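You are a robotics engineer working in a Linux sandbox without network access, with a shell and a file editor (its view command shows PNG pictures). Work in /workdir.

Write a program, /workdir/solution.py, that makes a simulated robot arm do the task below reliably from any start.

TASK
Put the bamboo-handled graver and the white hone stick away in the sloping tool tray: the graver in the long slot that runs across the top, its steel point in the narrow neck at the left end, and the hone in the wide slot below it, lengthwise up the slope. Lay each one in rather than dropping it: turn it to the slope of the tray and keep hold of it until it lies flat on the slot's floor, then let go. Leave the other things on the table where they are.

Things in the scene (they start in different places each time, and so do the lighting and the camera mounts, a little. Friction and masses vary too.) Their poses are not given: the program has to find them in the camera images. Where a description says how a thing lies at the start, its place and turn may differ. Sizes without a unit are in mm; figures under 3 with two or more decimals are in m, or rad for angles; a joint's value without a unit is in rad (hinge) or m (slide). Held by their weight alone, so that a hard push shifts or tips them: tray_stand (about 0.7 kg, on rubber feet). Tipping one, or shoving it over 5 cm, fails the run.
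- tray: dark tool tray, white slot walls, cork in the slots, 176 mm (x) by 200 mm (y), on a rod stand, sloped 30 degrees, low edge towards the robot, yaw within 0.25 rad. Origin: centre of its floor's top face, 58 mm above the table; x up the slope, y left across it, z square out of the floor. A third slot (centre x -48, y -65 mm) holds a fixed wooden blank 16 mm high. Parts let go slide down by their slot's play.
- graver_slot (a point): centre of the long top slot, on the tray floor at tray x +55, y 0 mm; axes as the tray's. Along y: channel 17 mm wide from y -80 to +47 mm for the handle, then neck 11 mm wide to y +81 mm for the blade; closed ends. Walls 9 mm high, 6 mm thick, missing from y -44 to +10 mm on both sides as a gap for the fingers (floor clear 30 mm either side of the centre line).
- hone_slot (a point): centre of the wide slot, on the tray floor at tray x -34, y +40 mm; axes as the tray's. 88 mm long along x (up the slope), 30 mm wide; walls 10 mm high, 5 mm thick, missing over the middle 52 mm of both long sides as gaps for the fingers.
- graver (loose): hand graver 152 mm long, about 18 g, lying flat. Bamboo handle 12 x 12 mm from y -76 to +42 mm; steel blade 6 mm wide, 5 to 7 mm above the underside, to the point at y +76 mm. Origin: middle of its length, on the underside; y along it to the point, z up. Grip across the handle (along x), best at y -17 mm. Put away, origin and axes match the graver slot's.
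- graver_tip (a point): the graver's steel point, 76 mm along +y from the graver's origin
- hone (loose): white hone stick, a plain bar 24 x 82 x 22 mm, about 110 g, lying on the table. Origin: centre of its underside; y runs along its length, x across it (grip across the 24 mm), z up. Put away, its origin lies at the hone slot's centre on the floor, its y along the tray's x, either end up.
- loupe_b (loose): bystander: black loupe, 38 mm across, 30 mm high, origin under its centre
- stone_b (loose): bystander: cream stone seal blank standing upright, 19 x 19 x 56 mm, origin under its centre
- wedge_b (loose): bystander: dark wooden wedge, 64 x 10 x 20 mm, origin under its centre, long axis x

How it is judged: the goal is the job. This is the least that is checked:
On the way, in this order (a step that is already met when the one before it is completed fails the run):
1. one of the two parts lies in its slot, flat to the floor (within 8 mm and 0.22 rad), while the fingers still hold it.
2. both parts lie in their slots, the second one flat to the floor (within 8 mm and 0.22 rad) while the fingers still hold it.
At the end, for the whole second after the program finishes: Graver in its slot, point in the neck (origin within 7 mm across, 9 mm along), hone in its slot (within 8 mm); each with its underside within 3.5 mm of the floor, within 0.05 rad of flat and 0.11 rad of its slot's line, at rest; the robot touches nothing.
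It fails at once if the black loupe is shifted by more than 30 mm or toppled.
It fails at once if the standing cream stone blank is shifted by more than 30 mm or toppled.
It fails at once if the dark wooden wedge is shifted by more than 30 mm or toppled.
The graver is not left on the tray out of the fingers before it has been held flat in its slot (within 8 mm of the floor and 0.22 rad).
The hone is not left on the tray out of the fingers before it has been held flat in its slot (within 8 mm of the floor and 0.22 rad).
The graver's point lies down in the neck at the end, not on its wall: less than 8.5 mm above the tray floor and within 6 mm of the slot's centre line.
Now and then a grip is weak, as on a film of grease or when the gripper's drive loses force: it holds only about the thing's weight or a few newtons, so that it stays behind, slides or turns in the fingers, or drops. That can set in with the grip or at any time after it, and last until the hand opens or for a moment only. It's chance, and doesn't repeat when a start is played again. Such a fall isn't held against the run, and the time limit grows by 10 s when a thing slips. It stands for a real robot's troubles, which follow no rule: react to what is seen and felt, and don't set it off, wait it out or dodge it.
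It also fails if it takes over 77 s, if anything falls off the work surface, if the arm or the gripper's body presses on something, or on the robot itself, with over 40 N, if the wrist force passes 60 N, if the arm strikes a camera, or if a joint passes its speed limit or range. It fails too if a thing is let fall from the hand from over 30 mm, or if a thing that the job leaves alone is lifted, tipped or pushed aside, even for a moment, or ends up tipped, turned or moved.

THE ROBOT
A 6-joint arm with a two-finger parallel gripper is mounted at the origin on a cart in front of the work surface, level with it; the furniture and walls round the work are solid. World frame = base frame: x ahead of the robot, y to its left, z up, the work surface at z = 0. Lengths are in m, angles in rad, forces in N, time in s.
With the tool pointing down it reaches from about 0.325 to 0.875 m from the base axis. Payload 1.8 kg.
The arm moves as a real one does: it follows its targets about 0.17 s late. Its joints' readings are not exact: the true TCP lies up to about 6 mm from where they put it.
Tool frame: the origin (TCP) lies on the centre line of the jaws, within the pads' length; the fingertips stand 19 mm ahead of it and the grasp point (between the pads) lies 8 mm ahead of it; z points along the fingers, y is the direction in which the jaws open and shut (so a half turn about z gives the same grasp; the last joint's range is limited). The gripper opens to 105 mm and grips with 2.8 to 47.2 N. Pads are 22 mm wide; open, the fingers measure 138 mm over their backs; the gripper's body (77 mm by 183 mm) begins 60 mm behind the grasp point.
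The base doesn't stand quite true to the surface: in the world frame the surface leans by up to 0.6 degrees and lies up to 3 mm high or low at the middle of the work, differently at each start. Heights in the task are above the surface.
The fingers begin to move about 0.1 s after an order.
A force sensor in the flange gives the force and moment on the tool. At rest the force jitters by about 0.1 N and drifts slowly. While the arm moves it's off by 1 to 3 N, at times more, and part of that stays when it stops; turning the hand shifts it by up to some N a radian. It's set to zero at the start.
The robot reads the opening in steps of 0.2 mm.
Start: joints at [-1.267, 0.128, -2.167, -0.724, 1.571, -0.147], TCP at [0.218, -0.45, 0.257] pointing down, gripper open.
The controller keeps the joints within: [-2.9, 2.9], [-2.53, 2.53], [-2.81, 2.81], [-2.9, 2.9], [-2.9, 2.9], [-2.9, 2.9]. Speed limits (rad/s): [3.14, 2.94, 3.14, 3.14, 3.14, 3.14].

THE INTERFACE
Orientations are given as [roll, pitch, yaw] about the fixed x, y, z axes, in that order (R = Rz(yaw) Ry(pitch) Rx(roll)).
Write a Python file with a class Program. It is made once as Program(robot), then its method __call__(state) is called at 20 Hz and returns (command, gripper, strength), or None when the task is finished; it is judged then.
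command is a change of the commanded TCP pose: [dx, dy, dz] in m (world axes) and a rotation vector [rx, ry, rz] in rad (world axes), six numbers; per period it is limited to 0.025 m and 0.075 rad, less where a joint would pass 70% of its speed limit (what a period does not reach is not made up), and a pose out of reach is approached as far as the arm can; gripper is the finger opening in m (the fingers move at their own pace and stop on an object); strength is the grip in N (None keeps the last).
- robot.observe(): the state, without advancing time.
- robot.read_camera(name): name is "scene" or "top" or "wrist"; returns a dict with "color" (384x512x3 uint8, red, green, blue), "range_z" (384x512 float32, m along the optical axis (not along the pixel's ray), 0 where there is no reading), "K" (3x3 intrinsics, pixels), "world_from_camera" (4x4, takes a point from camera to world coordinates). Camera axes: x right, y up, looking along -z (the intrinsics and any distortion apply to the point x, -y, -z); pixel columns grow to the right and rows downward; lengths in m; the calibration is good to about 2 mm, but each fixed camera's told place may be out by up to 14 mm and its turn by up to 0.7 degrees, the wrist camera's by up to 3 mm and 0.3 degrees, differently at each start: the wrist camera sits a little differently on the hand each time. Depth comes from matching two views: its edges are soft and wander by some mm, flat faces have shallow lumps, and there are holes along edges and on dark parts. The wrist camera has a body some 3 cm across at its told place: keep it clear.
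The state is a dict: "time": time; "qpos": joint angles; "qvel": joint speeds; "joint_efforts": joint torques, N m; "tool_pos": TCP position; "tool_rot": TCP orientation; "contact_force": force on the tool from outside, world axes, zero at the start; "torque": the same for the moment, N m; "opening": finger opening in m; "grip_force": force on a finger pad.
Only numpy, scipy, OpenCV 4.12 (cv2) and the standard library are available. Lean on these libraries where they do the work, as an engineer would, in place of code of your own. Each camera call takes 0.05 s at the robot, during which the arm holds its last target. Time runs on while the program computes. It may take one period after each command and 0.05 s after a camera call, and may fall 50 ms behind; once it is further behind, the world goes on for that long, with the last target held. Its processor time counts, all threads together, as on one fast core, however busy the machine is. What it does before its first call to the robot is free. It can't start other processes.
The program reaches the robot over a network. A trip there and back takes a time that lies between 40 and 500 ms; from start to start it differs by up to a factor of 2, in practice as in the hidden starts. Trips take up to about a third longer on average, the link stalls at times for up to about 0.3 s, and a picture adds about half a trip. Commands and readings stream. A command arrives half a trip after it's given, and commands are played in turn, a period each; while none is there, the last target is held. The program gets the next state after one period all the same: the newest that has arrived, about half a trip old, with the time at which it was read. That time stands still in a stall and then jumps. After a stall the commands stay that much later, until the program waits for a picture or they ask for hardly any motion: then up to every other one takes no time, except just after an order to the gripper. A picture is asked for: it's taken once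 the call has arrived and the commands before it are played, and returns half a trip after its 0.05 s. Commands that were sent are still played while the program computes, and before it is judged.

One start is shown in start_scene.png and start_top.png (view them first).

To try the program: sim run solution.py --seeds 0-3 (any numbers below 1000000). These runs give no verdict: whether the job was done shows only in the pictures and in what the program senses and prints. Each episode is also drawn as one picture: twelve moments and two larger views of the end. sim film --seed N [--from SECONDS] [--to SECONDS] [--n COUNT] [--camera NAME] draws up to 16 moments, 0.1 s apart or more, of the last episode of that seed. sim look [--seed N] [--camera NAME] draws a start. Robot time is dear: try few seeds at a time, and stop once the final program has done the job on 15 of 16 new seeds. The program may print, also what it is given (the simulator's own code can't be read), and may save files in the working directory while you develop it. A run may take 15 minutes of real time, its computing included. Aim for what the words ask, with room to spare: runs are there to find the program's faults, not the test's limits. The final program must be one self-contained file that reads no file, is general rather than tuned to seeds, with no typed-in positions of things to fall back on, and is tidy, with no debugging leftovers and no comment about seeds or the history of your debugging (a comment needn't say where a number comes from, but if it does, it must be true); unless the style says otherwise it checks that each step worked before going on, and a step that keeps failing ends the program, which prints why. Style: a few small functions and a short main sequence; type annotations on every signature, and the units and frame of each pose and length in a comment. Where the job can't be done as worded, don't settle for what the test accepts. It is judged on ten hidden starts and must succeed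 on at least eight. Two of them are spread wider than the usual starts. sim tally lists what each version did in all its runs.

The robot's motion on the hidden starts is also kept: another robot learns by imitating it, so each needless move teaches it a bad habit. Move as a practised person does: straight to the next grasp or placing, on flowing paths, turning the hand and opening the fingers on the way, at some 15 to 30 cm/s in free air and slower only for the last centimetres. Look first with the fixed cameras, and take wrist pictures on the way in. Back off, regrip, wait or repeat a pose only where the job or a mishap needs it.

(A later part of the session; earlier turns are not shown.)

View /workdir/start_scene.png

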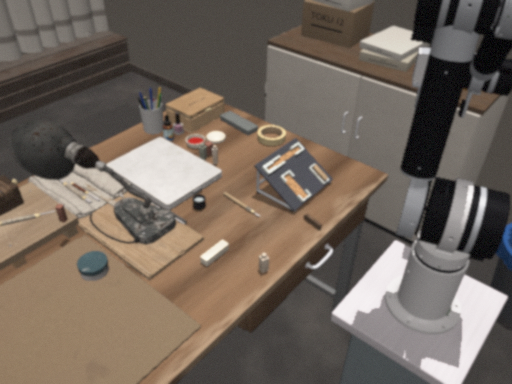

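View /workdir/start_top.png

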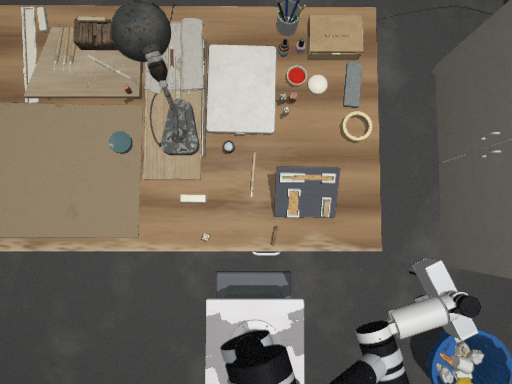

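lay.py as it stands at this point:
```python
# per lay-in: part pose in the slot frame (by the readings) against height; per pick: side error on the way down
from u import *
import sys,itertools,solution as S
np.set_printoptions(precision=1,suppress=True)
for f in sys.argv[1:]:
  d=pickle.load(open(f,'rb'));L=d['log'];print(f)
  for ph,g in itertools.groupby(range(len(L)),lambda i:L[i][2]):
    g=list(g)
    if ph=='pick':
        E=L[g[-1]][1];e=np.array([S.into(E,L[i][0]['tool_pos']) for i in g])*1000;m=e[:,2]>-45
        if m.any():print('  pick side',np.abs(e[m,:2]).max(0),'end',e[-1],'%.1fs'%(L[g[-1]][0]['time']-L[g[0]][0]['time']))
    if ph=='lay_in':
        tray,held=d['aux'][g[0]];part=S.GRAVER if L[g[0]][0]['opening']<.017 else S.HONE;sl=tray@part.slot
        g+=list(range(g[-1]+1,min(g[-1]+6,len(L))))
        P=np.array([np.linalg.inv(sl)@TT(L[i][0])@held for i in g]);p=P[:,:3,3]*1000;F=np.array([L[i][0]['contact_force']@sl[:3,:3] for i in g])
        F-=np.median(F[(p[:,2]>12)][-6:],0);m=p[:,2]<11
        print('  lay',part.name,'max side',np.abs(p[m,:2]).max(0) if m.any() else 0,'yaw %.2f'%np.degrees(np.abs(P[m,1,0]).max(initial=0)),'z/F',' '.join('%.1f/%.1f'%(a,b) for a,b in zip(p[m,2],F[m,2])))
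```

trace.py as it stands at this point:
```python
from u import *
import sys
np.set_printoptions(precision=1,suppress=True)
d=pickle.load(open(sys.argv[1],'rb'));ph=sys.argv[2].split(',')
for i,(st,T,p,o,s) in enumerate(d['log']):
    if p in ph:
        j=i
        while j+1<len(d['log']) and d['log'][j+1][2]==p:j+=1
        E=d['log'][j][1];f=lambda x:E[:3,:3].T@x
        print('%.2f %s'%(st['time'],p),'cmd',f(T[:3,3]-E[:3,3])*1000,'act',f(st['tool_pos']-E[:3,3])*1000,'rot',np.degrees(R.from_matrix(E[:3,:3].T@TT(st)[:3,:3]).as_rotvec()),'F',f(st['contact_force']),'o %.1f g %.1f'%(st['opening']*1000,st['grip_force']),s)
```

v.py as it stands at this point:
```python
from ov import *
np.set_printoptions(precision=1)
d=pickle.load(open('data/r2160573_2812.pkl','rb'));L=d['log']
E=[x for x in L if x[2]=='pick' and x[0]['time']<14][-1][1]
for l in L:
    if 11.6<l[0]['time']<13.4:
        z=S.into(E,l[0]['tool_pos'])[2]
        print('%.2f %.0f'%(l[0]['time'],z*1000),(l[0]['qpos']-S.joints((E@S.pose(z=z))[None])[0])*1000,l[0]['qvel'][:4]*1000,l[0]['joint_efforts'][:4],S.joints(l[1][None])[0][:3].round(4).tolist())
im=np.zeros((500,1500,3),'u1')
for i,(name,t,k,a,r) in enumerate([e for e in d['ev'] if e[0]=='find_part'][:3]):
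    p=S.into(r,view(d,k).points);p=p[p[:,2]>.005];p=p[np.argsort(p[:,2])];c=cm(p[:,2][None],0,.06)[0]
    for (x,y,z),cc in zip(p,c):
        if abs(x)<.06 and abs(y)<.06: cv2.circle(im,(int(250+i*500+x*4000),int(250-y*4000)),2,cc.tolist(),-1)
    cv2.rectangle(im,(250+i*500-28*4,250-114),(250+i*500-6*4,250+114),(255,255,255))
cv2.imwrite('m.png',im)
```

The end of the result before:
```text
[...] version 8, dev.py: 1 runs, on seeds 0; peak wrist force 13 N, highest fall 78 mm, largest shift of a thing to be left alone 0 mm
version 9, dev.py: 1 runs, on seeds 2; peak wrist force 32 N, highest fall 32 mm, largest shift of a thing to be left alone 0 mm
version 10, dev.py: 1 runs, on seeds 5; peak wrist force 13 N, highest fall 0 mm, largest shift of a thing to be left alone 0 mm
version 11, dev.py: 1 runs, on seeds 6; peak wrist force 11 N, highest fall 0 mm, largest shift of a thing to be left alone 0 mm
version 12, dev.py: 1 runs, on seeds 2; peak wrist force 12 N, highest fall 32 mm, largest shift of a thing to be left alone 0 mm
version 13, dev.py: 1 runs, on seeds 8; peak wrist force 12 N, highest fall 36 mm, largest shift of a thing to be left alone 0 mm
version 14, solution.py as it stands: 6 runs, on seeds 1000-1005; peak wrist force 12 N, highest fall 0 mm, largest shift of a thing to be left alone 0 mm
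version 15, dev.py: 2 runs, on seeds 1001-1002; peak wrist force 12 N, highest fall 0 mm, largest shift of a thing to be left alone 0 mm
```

```bash
cd /workdir && cat ov.py u.py; sed -n 895,940p solution.py; cat > tmp.py <<'E'
from ov import *
d=pickle.load(open('data/r2160573_2812.pkl','rb'))
ev=[e for e in d['ev'] if e[0]=='find_part'][0]
v=view(d,ev[2]);ly=ev[4];tray=ev[3][1]
r0=S.room
def rr(h,o,ob):
    r=r0(h,o,ob);q=np.linalg.inv(ly)@h;print(np.round(q[:3,3]*1000,1),np.round(q[0,2],2),round(o*1000),round(r*1000,1));return r
S.room=rr
S.choose_grasp(S.GRAVER,ly,tray,v.points,v.hand)
p=S.into(ly,v.points)*1000
m=(p[:,2]>5)&(abs(p[:,1])>12)&(abs(p[:,1])<70)&(abs(p[:,0])<90)
for z in range(5,60,8):
    k=m&(p[:,2]>z)&(p[:,2]<z+8)
    if k.any():print(z,k.sum(),np.percentile(p[k,0],[0,5,95,100]).round(),np.percentile(p[k,1],[0,5,95,100]).round())
E
python3 tmp.py
```

```bash
cd /workdir && python3 lay.py $(ls -t data/r*.pkl | head -8) | grep -v lay; python3 trace.py data/r2160573_2812.pkl pick | head -60
```

```text
from u import *
import sys,solution as S
def view(d,k):
    a=S.Arm.__new__(S.Arm);a.told_mount,a.mount=d['mount']
    class Rb:
        def read_camera(s,n): return d['pics'][k][1]
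    a.robot=Rb();return a.look()
def rect(c,C,F,hx,hy,res):
    C=np.diag([1,-1,-1,1])@np.linalg.inv(C)@F
    H=c['K']@C[:3][:,[0,1,3]]@np.array([[res,0,-hx],[0,-res,hy],[0,0,1]])
    return cv2.warpPerspective(c['color'][...,::-1].copy(),H,(round(2*hx/res),round(2*hy/res)),flags=cv2.INTER_CUBIC|cv2.WARP_INVERSE_MAP)
if __name__=='__main__':
  rows=[];res=.0002
  for f in sys.argv[1:]:
    d=pickle.load(open(f,'rb'))
    for name,t,k,a,r in d['ev']:
        if name not in('find_part','find_held','fit_tray') or r is None: continue
        v=view(d,k);c=d['pics'][k][1];C=v.hand@d['mount'][1]
        if name!='fit_tray':
            part=S.GRAVER if a[0]=='graver' else S.HONE
            F=S.find_part(v,part,a[1],a[2]) if name=='find_part' else v.hand@S.find_held(v,part,a[1])
            F=F@S.pose(z=.006 if part is S.GRAVER else .022);L,W=(76,6) if part is S.GRAVER else (41,12);boxes=[(L,W)]
        else:
            F=S.fit_tray(v,a[0])@part.slot@S.pose(z=.009 if part is S.GRAVER else .01);boxes=[(80,8.5),(86,14.5)] if part is S.GRAVER else [(44,15),(49,20)]
        im=rect(c,C,F,.095,.022,res)
        for L,W in boxes:
            for s in(-1,1):
                im[int(110+s*W*5),::6]=(0,0,255);im[::4,int(475+s*L*5)]=(0,0,255)
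        cv2.putText(im,name,(400,15),0,.5,(0,255,0));rows.append(im)
  n=len(rows)//2
  cv2.imwrite('m.png',np.hstack([np.vstack(rows[:n]),np.vstack(rows[n:2*n])]))
import pickle,numpy as np,cv2
from scipy.spatial.transform import Rotation as R
np.set_printoptions(precision=4,suppress=True,linewidth=170)
def cloud(c,T=None):
    z=c['range_z'];K=c['K'];v,u=np.indices(z.shape)
    p=np.stack([(u-K[0,2])/K[0,0]*z,-(v-K[1,2])/K[1,1]*z,-z],-1)
    T=c['world_from_camera'] if T is None else T
    p=p@T[:3,:3].T+T[:3,3]; p[z==0]=np.nan; return p
def TT(st):
    T=np.eye(4);T[:3,:3]=R.from_euler('xyz',st['tool_rot']).as_matrix();T[:3,3]=st['tool_pos'];return T
def cm(h,lo,hi):
    d=cv2.applyColorMap(np.uint8(np.clip(np.nan_to_num((h-lo)/(hi-lo)),0,1)*255),cv2.COLORMAP_TURBO);d[np.isnan(h)]=0;return d
def ik(p,Rm):
    z=Rm[:,2];w=p-0.1972*z;r=np.hypot(w[0],w[1]);q1=np.arctan2(w[1],w[0])-np.arcsin(0.0731/r)
    er=np.array([np.cos(q1),np.sin(q1),0]);et=np.array([-np.sin(q1),np.cos(q1),0])
    a5=np.cross(z,et);a5/=np.linalg.norm(a5);c=np.arctan2(a5@er,a5[2])
    w=w-0.2038*a5;X=w@er;Y=w[2]-.277
    q3=-np.arccos(np.clip((X*X+Y*Y-.3937**2-.3212**2)/(2*.3937*.3212),-1,1))
    q2=np.arctan2(X,Y)-np.arctan2(.3212*np.sin(-q3),.3937+.3212*np.cos(q3))
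    return np.array([q1,q2,q3,c-(q2-q3),np.arccos(z@et),np.arctan2(Rm[:,1]@-a5,Rm[:,0]@a5)])
class Program:
    """Runs the job, one command per period."""

    def __init__(self, robot: Any) -> None:
        self.robot = robot
        self.job: Job | None = None
        self.steps = self.main()

    def main(self) -> Steps:
        """Survey the table, then put away the graver and the hone."""
        try:
            self.job = Job(self.robot)
            for part in (GRAVER, HONE):
                yield from self.job.put_away(part)
        except Failure as failure:
            print(f"Stopped: {failure}.")

    def __call__(self, state: State) -> Command | None:
        if self.job is not None:
            self.job.arm.state = state
        return next(self.steps, None)
[-17.    0.   22.5] -0.0 32 -1.4
[-17.    0.   22.5] -0.0 23 3.1
[-17.    0.   22.5] -0.0 32 -1.4
[-17.    0.   22.5] -0.0 23 3.1
[-9.   0.  22.5] -0.0 32 -0.5
[-9.   0.  22.5] -0.0 23 3.1
[-9.   0.  22.5] -0.0 32 -0.5
[-9.   0.  22.5] -0.0 23 3.1
[-25.   -0.   22.5] -0.0 32 -1.4
[-25.   -0.   22.5] -0.0 23 3.1
[-25.   -0.   22.5] -0.0 32 -1.4
[-25.   -0.   22.5] -0.0 23 3.1
[-19.8  -0.   23.9] 0.15 32 -1.4
[-19.8  -0.   23.9] 0.15 23 3.1
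[-14.2   0.   23.9] -0.15 32 -1.3
[-14.2   0.   23.9] -0.15 23 3.1
[-11.8   0.   23.9] 0.15 32 -0.4
[-11.8   0.   23.9] 0.15 23 3.1
[-6.2  0.  23.9] -0.15 32 -0.5
[-6.2  0.  23.9] -0.15 23 3.1
[-27.8  -0.   23.9] 0.15 32 -1.3
[-27.8  -0.   23.9] 0.15 23 3.1
[-22.2  -0.   23.9] -0.15 32 -1.4
[-22.2  -0.   23.9] -0.15 23 3.1
[-14.2   0.   23.9] -0.15 32 -1.3
[-14.2   0.   23.9] -0.15 23 3.1
[-19.8  -0.   23.9] 0.15 32 -1.4
[-19.8  -0.   23.9] 0.15 23 3.1
[-6.2  0.  23.9] -0.15 32 -0.5
[-6.2  0.  23.9] -0.15 23 3.1
[-11.8   0.   23.9] 0.15 32 -0.4
[-11.8   0.   23.9] 0.15 23 3.1
[-22.2  -0.   23.9] -0.15 32 -1.4
[-22.2  -0.   23.9] -0.15 23 3.1
[-27.8  -0.   23.9] 0.15 32 -1.3
[-27.8  -0.   23.9] 0.15 23 3.1
[-22.6   0.   24.9] 0.3 32 -1.3
[-22.6   0.   24.9] 0.3 23 3.1
[-11.4   0.   24.9] -0.3 32 -0.4
[-11.4   0.   24.9] -0.3 23 3.1
[-14.6  -0.   24.9] 0.3 32 -0.3
[-14.6  -0.   24.9] 0.3 23 3.1
[-3.4  0.  24.9] -0.3 32 -0.4
[-3.4  0.  24.9] -0.3 23 3.3
[-30.6   0.   24.9] 0.3 32 -1.2
[-30.6   0.   24.9] 0.3 23 3.1
[-19.4   0.   24.9] -0.3 32 -1.3
[-19.4   0.   24.9] -0.3 23 3.1
[-11.4   0.   24.9] -0.3 32 -0.4
[-11.4   0.   24.9] -0.3 23 3.1
[-22.6   0.   24.9] 0.3 32 -1.3
[-22.6   0.   24.9] 0.3 23 3.1
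[-3.4  0.  24.9] -0.3 32 -0.4
[-3.4  0.  24.9] -0.3 23 3.3
[-14.6   0.   24.9] 0.3 32 -0.3
[-14.6   0.   24.9] 0.3 23 3.1
[-19.4   0.   24.9] -0.3 32 -1.3
[-19.4   0.   24.9] -0.3 23 3.1
[-30.6   0.   24.9] 0.3 32 -1.2
[-30.6   0.   24.9] 0.3 23 3.1
[-13.7  -0.   22.5] -0.0 32 -1.4
[-13.7  -0.   22.5] -0.0 23 3.1
[-13.7  -0.   22.5] -0.0 32 -1.4
[-13.7  -0.   22.5] -0.0 23 3.1
[-21.7  -0.   22.5] -0.0 32 -1.4
[-21.7  -0.   22.5] -0.0 23 3.1
[-21.7  -0.   22.5] -0.0 32 -1.4
[-21.7  -0.   22.5] -0.0 23 3.1
[-5.7  0.  22.5] -0.0 32 -0.5
[-5.7  0.  22.5] -0.0 23 4.0
[-5.7  0.  22.5] -0.0 32 -0.5
[-5.7  0.  22.5] -0.0 23 4.0
[-29.7  -0.   22.5] -0.0 32 -1.4
[-29.7  -0.   22.5] -0.0 23 3.1
[-29.7  -0.   22.5] -0.0 32 -1.4
[-29.7  -0.   22.5] -0.0 23 3.1
[ 2.3  0.  22.5] -0.0 32 -0.5
[ 2.3  0.  22.5] -0.0 23 4.0
[ 2.3  0.  22.5] -0.0 32 -0.5
[ 2.3  0.  22.5] -0.0 23 4.0
[-37.7  -0.   22.5] -0.0 32 0.5
[-37.7  -0.   22.5] -0.0 23 3.2
[-37.7  -0.   22.5] -0.0 32 0.5
[-37.7  -0.   22.5] -0.0 23 3.2
[10.3  0.  22.5] -0.0 32 0.9
[10.3  0.  22.5] -0.0 23 4.0
[10.3  0.  22.5] -0.0 32 0.9
[10.3  0.  22.5] -0.0 23 4.0
[-45.7  -0.   22.5] -0.0 32 2.1
[-45.7  -0.   22.5] -0.0 23 5.0
[-45.7  -0.   22.5] -0.0 32 2.1
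[-45.7  -0.   22.5] -0.0 23 5.0
[18.3 -0.  22.5] -0.0 32 6.6
5 52 [-37. -36.  -1.   1.] [-58. -58. -32. -32.]
13 22 [-36. -36.  -6.  -3.] [-58. -54. -35. -34.]
21 26 [-35. -35. -13. -10.] [-55. -54. -34. -34.]
29 23 [-36. -36. -26. -15.] [-53. -52. -36. -35.]
37 68 [-36. -36. -16. -14.] [-55. -55. -36. -34.]
45 81 [-36. -34. -19. -17.] [-53. -52. -38. -38.]
53 48 [-31. -31. -23. -22.] [-49. -49. -40. -40.]
```

```text
data/r2160573_2812.pkl
  pick side [3.9 1.3] end [ 0.3 -0.5  2. ] 2.6s
  pick side [6.3 2.8] end [ 0.5 -0.3  0. ] 2.1s
  pick side [1.8 2.2] end [-1.7  0.4 -0.6] 1.9s
  pick side [1.3 4. ] end [ 0.  -0.1 -0.6] 1.8s
data/r2160481_2813.pkl
  pick side [2.3 1.3] end [ 0.6  0.  -0.1] 2.1s
  pick side [1.3 2. ] end [ 0.5 -0.7 -0.6] 1.7s
data/r2158172_2516.pkl
  pick side [1.9 4.8] end [ 0.7  0.2 -0.3] 1.9s
  pick side [0.8 3.1] end [ 0.6 -0.6 -0.4] 1.7s
  pick side [2.8 3.1] end [ 0.2 -0.2 -0.6] 1.9s
  pick side [3.5 1.7] end [-0.2  0.5  0.1] 1.8s
data/r2157863_2491.pkl
  pick side [2.3 5.3] end [-1.9  1.  -0.4] 1.8s
  pick side [3. 2.] end [ 0.4 -0.4  0.1] 1.7s
  pick side [0.9 5.2] end [-0.9  0.6 -0.5] 2.1s
  pick side [1.2 1.8] end [ 0.   0.7 -0.1] 2.1s
  pick side [2.8 0.7] end [ 0.1  0.4 -0.2] 2.3s
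data/r2156713_2437.pkl
  pick side [4.6 3. ] end [ 0.5  0.3 -0.2] 2.3s
  pick side [2.7 3.4] end [ 0.5  0.5 -0.5] 1.9s
  pick side [3.  1.5] end [-0.1 -0.3 -0.3] 1.9s
  pick side [2.4 1.7] end [ 0.6 -0.  -0. ] 1.8s
  pick side [1.9 4.2] end [ 1.9  0.3 -0.4] 1.7s
data/r2156315_2409.pkl
  pick side [3.4 3. ] end [-0.2  0.6 -0.1] 1.7s
  pick side [1.7 0.4] end [ 0.1 -0.2 -0.3] 1.8s
data/r2156048_2387.pkl
  pick side [2.3 5.3] end [-1.9  1.  -0.4] 1.8s
  pick side [2.7 0.9] end [-0.4  0.9  2. ] 1.7s
  pick side [0.7 0.7] end [0.5 0.1 2. ] 1.6s
  pick side [1.5 4.1] end [-0.6  4.   1.9] 6.0s
  pick side [0.8 1.3] end [-0.5 -0.2 -5.5] 1.6s
data/r2155752_2365.pkl
  pick side [1.5 4.3] end [-0.5 -0.1 -0.5] 1.8s
  pick side [1.3 4.3] end [ 1.3  0.1 -0.6] 1.8s
  pick side [0.7 4.3] end [ 0.6 -0.1 -0.4] 2.0s
  pick side [1. 2.] end [ 1.   0.  -0.6] 2.1s
3.66 pick cmd [  50.    -8.3 -117.2] act [  93.2  -66.7 -131.7] rot [ 1.1 -0.1 -5. ] F [ 0.1 -2.3  0.2] o 60.1 g 0.0 25.0
4.12 pick cmd [  49.4   -8.3 -116.5] act [  50.5  -11.3 -118.3] rot [ 0.9 -0.  -1.1] F [ 0.2 -2.4  0.1] o 60.1 g 0.0 25.0
4.17 pick cmd [  48.1   -8.1 -115. ] act [  50.4  -10.7 -118.1] rot [ 0.9 -0.  -1. ] F [ 0.6 -2.3  0.1] o 60.1 g 0.0 25.0
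4.22 pick cmd [  45.7   -7.9 -112. ] act [  50.4  -10.2 -117.9] rot [ 0.9  0.  -1. ] F [ 0.2 -2.5  0.4] o 60.1 g 0.0 25.0
4.27 pick cmd [  42.    -7.4 -107.7] act [  50.3  -10.  -117.9] rot [ 0.9  0.  -0.9] F [ 0.6 -2.2  0.1] o 59.3 g 0.0 25.0
4.32 pick cmd [  37.3   -6.8 -102. ] act [  50.1   -9.9 -117.7] rot [ 0.9 -0.  -0.9] F [ 1.1 -2.7 -0.1] o 53.5 g 0.0 25.0
4.37 pick cmd [ 31.8  -6.  -95.4] act [  49.7   -9.7 -117.3] rot [ 0.9 -0.  -0.9] F [ 0.7 -3.  -0.5] o 45.2 g 0.0 25.0
4.42 pick cmd [ 25.8  -5.1 -88.3] act [  49.    -9.3 -116.2] rot [ 0.9  0.  -0.9] F [ 1.1 -2.6 -0.6] o 37.2 g 0.0 25.0
4.47 pick cmd [ 19.8  -4.1 -81.2] act [  47.6   -8.8 -114.3] rot [ 0.9  0.  -0.8] F [ 1.1 -2.8  0.2] o 33.8 g 0.0 25.0
4.52 pick cmd [ 14.1  -3.  -74.3] act [  44.7   -8.8 -111.6] rot [ 0.9 -0.  -0.8] F [ 0.7 -2.4 -0.8] o 32.6 g 0.0 25.0
4.57 pick cmd [  9.2  -2.  -67.8] act [  41.    -8.6 -107.6] rot [ 0.9 -0.  -0.7] F [ 0.5 -1.7 -1.8] o 32.2 g 0.0 25.0
4.62 pick cmd [  5.3  -1.2 -61.9] act [  36.9   -7.9 -102. ] rot [ 0.9  0.1 -0.6] F [ 0.8 -2.4 -0.5] o 32.2 g 0.0 25.0
4.67 pick cmd [  2.6  -0.6 -56.7] act [ 32.3  -7.  -95.4] rot [ 0.7  0.2 -0.5] F [ 0.8 -2.5  0.3] o 32.0 g 0.0 25.0
4.71 pick cmd [  1.   -0.2 -52.3] act [ 28.   -5.8 -89.4] rot [ 0.5  0.2 -0.4] F [ 0.7 -2.8 -0.6] o 32.0 g 0.0 25.0
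4.77 pick cmd [  0.2  -0.1 -48.4] act [ 22.1  -4.3 -80.7] rot [ 0.3  0.3 -0.3] F [ 0.3 -2.7 -0.9] o 32.0 g 0.0 25.0
4.82 pick cmd [  0.   -0.  -44.7] act [ 17.4  -2.9 -73.4] rot [ 0.2  0.4 -0.2] F [ 0.2 -2.3  1.2] o 32.0 g 0.0 25.0
4.86 pick cmd [ -0.    0.  -41.2] act [ 14.   -1.7 -67.7] rot [ 0.   0.5 -0.2] F [ 0.8 -2.9  0.8] o 32.0 g 0.0 25.0
4.92 pick cmd [ -0.    0.  -37.7] act [ 10.1  -0.5 -60.7] rot [-0.1  0.6 -0.1] F [ 0.9 -2.8  0.1] o 32.0 g 0.0 25.0
4.96 pick cmd [ -0.    0.  -34.2] act [  7.9   0.2 -56.3] rot [-0.1  0.6 -0.1] F [ 0.2 -2.1 -0.1] o 32.0 g 0.0 25.0
5.01 pick cmd [ -0.    0.  -30.7] act [  6.    0.7 -51.7] rot [-0.2  0.6 -0.1] F [-0.1 -2.   0.4] o 32.0 g 0.0 25.0
5.07 pick cmd [ -0.    0.  -27.2] act [  4.6   1.1 -47. ] rot [-0.2  0.6 -0.1] F [ 0.2 -2.3  0.3] o 32.0 g 0.0 25.0
5.12 pick cmd [ -0.    0.  -23.7] act [  3.9   1.3 -43.2] rot [-0.2  0.6 -0. ] F [ 0.1 -1.9 -0.3] o 32.0 g 0.0 25.0
5.17 pick cmd [ -0.    0.  -20.2] act [  3.5   1.3 -39.7] rot [-0.2  0.6 -0. ] F [ 0.3 -2.6  0. ] o 32.0 g 0.0 25.0
5.21 pick cmd [ -0.    0.  -16.7] act [  3.2   1.3 -36.9] rot [-0.2  0.5 -0. ] F [ 0.4 -1.8  0. ] o 32.0 g 0.0 25.0
5.27 pick cmd [ -0.    0.  -13.3] act [  2.6   1.  -33.1] rot [-0.1  0.5 -0. ] F [ 0.3 -1.7  0.3] o 32.0 g 0.0 25.0
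5.32 pick cmd [ -0.   0. -10.] act [  2.1   0.6 -30. ] rot [-0.1  0.4  0. ] F [ 0.6 -2.3 -0. ] o 32.0 g 0.0 25.0
5.36 pick cmd [-0.   0.  -6.8] act [  1.7   0.4 -27.3] rot [-0.1  0.3  0. ] F [ 0.7 -2.  -0.1] o 32.0 g 0.0 25.0
5.42 pick cmd [-0.  0. -4.] act [  1.3   0.1 -23.5] rot [-0.   0.3  0. ] F [ 0.5 -2.2 -0.3] o 32.0 g 0.0 25.0
5.46 pick cmd [-0.   0.  -1.6] act [  1.1  -0.  -20.6] rot [-0.   0.2  0. ] F [ 0.9 -1.9 -0.2] o 32.0 g 0.0 25.0
5.52 pick cmd [-0.   0.   0.1] act [  1.   -0.1 -16.7] rot [-0.   0.2  0. ] F [ 0.5 -1.8 -0.4] o 32.0 g 0.0 25.0
5.57 pick cmd [-0.   0.   1.2] act [  0.9  -0.2 -13.3] rot [-0.   0.2  0. ] F [ 0.2 -1.9 -0.2] o 32.0 g 0.0 25.0
5.60 pick cmd [-0.   0.   1.8] act [  0.8  -0.2 -11. ] rot [-0.   0.2  0. ] F [ 0.3 -2.2 -0.7] o 32.0 g 0.0 25.0
5.67 pick cmd [-0.   0.   2.1] act [ 0.8 -0.2 -6.8] rot [-0.1  0.2  0. ] F [ 1.1 -2.5 -0.7] o 32.0 g 0.0 25.0
5.71 pick cmd [-0.   0.   2.1] act [ 0.8 -0.1 -4.4] rot [-0.1  0.2  0. ] F [ 0.3 -2.2 -0.7] o 32.0 g 0.0 25.0
5.77 pick cmd [-0.   0.   2.1] act [ 0.9 -0.  -1.5] rot [-0.1  0.2  0. ] F [ 0.3 -1.9  0. ] o 32.0 g 0.0 25.0
5.82 pick cmd [-0.   0.   2.1] act [0.9 0.  0.4] rot [-0.1  0.2  0. ] F [ 1.  -2.  -0.1] o 32.0 g 0.0 25.0
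5.86 pick cmd [-0.   0.   2.1] act [0.9 0.1 1.4] rot [-0.1  0.2  0. ] F [ 0.8 -1.3  0. ] o 32.0 g 0.0 25.0
5.92 pick cmd [-0.   0.   2.1] act [ 0.8 -0.   2.2] rot [-0.1  0.2  0. ] F [ 0.5 -1.6 -0.3] o 32.0 g 0.0 25.0
5.97 pick cmd [-0.   0.   2.1] act [ 0.6 -0.2  2.3] rot [-0.1  0.2  0. ] F [ 0.5 -2.4  0.2] o 32.0 g 0.0 25.0
6.02 pick cmd [-0.   0.   2.1] act [ 0.5 -0.3  2.2] rot [-0.   0.1  0. ] F [ 0.6 -2.5  0. ] o 27.9 g 0.0 25.0
6.02 pick cmd [-0.   0.   2.1] act [ 0.5 -0.3  2.2] rot [-0.   0.1  0. ] F [ 0.6 -2.5  0. ] o 27.9 g 0.0 25.0
6.02 pick cmd [-0.   0.   2.1] act [ 0.5 -0.3  2.2] rot [-0.   0.1  0. ] F [ 0.6 -2.5  0. ] o 27.9 g 0.0 25.0
6.02 pick cmd [-0.   0.   2.1] act [ 0.5 -0.3  2.2] rot [-0.   0.1  0. ] F [ 0.6 -2.5  0. ] o 27.9 g 0.0 25.0
6.02 pick cmd [-0.   0.   2.1] act [ 0.5 -0.3  2.2] rot [-0.   0.1  0. ] F [ 0.6 -2.5  0. ] o 27.9 g 0.0 25.0
6.27 pick cmd [0. 0. 0.] act [ 0.3 -0.5  2. ] rot [0.  0.1 0. ] F [ 0.4 -2.4  0.1] o 10.9 g 25.0 25.0
11.47 pick cmd [   7.     0.8 -119.2] act [  -4.2    0.5 -137.7] rot [0.4 0.6 0. ] F [ 0.5 -2.   0.3] o 60.1 g 0.0 25.0
11.72 pick cmd [   6.9    0.8 -118.4] act [   4.6    1.2 -120.5] rot [ 0.   0.6 -0. ] F [ 0.6 -2.   0.4] o 60.1 g 0.0 25.0
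11.76 pick cmd [   6.7    0.8 -116.3] act [   5.     1.  -120.5] rot [ 0.1  0.5 -0. ] F [ 0.5 -2.4 -0.2] o 60.1 g 0.0 25.0
11.82 pick cmd [   6.2    0.7 -112.5] act [   5.6    0.6 -120.7] rot [0.1 0.5 0.1] F [ 0.3 -2.1  0. ] o 60.1 g 0.0 25.0
11.88 pick cmd [   5.5    0.7 -106.9] act [   6.     0.5 -120.8] rot [0.2 0.4 0.1] F [ 0.3 -2.1 -0.7] o 59.3 g 0.0 25.0
11.92 pick cmd [  4.7   0.5 -99.5] act [   6.1    0.4 -120.7] rot [0.2 0.4 0.1] F [ 0.7 -2.4 -0.5] o 54.7 g 0.0 25.0
11.97 pick cmd [  3.7   0.4 -91. ] act [   6.1    0.4 -120.1] rot [0.2 0.3 0.1] F [ 0.8 -2.5 -0.4] o 45.2 g 0.0 25.0
12.03 pick cmd [  2.7   0.3 -82.1] act [   5.9    0.2 -119. ] rot [0.2 0.3 0.1] F [ 0.3 -2.5 -0.5] o 36.2 g 0.0 25.0
12.07 pick cmd [  1.7   0.2 -73.8] act [   5.5   -0.2 -116.7] rot [0.3 0.2 0.1] F [ 0.3 -2.2 -0.5] o 28.1 g 0.0 25.0
12.12 pick cmd [  1.    0.1 -66.4] act [   5.1   -0.7 -113. ] rot [0.4 0.1 0.1] F [ 0.4 -2.2 -0.8] o 24.7 g 0.0 25.0
12.17 pick cmd [  0.5   0.1 -60.2] act [   4.7   -1.1 -108.8] rot [0.4 0.1 0.1] F [ 0.6 -2.4 -0.4] o 23.7 g 0.0 25.0
12.22 pick cmd [  0.2   0.  -55.1] act [   4.1   -1.8 -101.4] rot [0.4 0.1 0.1] F [ 1.  -2.9 -0.2] o 23.1 g 0.0 25.0
12.28 pick cmd [  0.1   0.  -50.8] act [  3.6  -2.4 -93.8] rot [0.3 0.  0.2] F [ 1.4 -1.6 -1.1] o 23.1 g 0.0 25.0
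12.32 pick cmd [  0.    0.  -47.1] act [  3.2  -3.  -85.5] rot [0.3 0.  0.2] F [ 0.2 -2.2 -0.8] o 23.1 g 0.0 25.0
12.36 pick cmd [ -0.   -0.  -43.5] act [  3.   -3.3 -79.8] rot [0.2 0.1 0.2] F [ 0.5 -1.9 -0.3] o 22.9 g 0.0 25.0
Traceback (most recent call last):
  File "/workdir/trace.py", line 10, in <module>
    print('%.2f %s'%(st['time'],p),'cmd',f(T[:3,3]-E[:3,3])*1000,'act',f(st['tool_pos']-E[:3,3])*1000,'rot',np.degrees(R.from_matrix(E[:3,:3].T@TT(st)[:3,:3]).as_rotvec()),'F',f(st['contact_force']),'o %.1f g %.1f'%(st['opening']*1000,st['grip_force']),s)
    ~~~~~^^^^^^^^^^^^^^^^^^^^^^^^^^^^^^^^^^^^^^^^^^^^^^^^^^^^^^^^^^^^^^^^^^^^^^^^^^^^^^^^^^^^^^^^^^^^^^^^^^^^^^^^^^^^^^^^^^^^^^^^^^^^^^^^^^^^^^^^^^^^^^^^^^^^^^^^^^^^^^^^^^^^^^^^^^^^^^^^^^^^^^^^^^^^^^^^^^^^^^^^^^^^^^^^^^^^^^^^^^^^^^^^^^^^^^^^^^^^^^^^^^^^^^
BrokenPipeError: [Errno 32] Broken pipe
```

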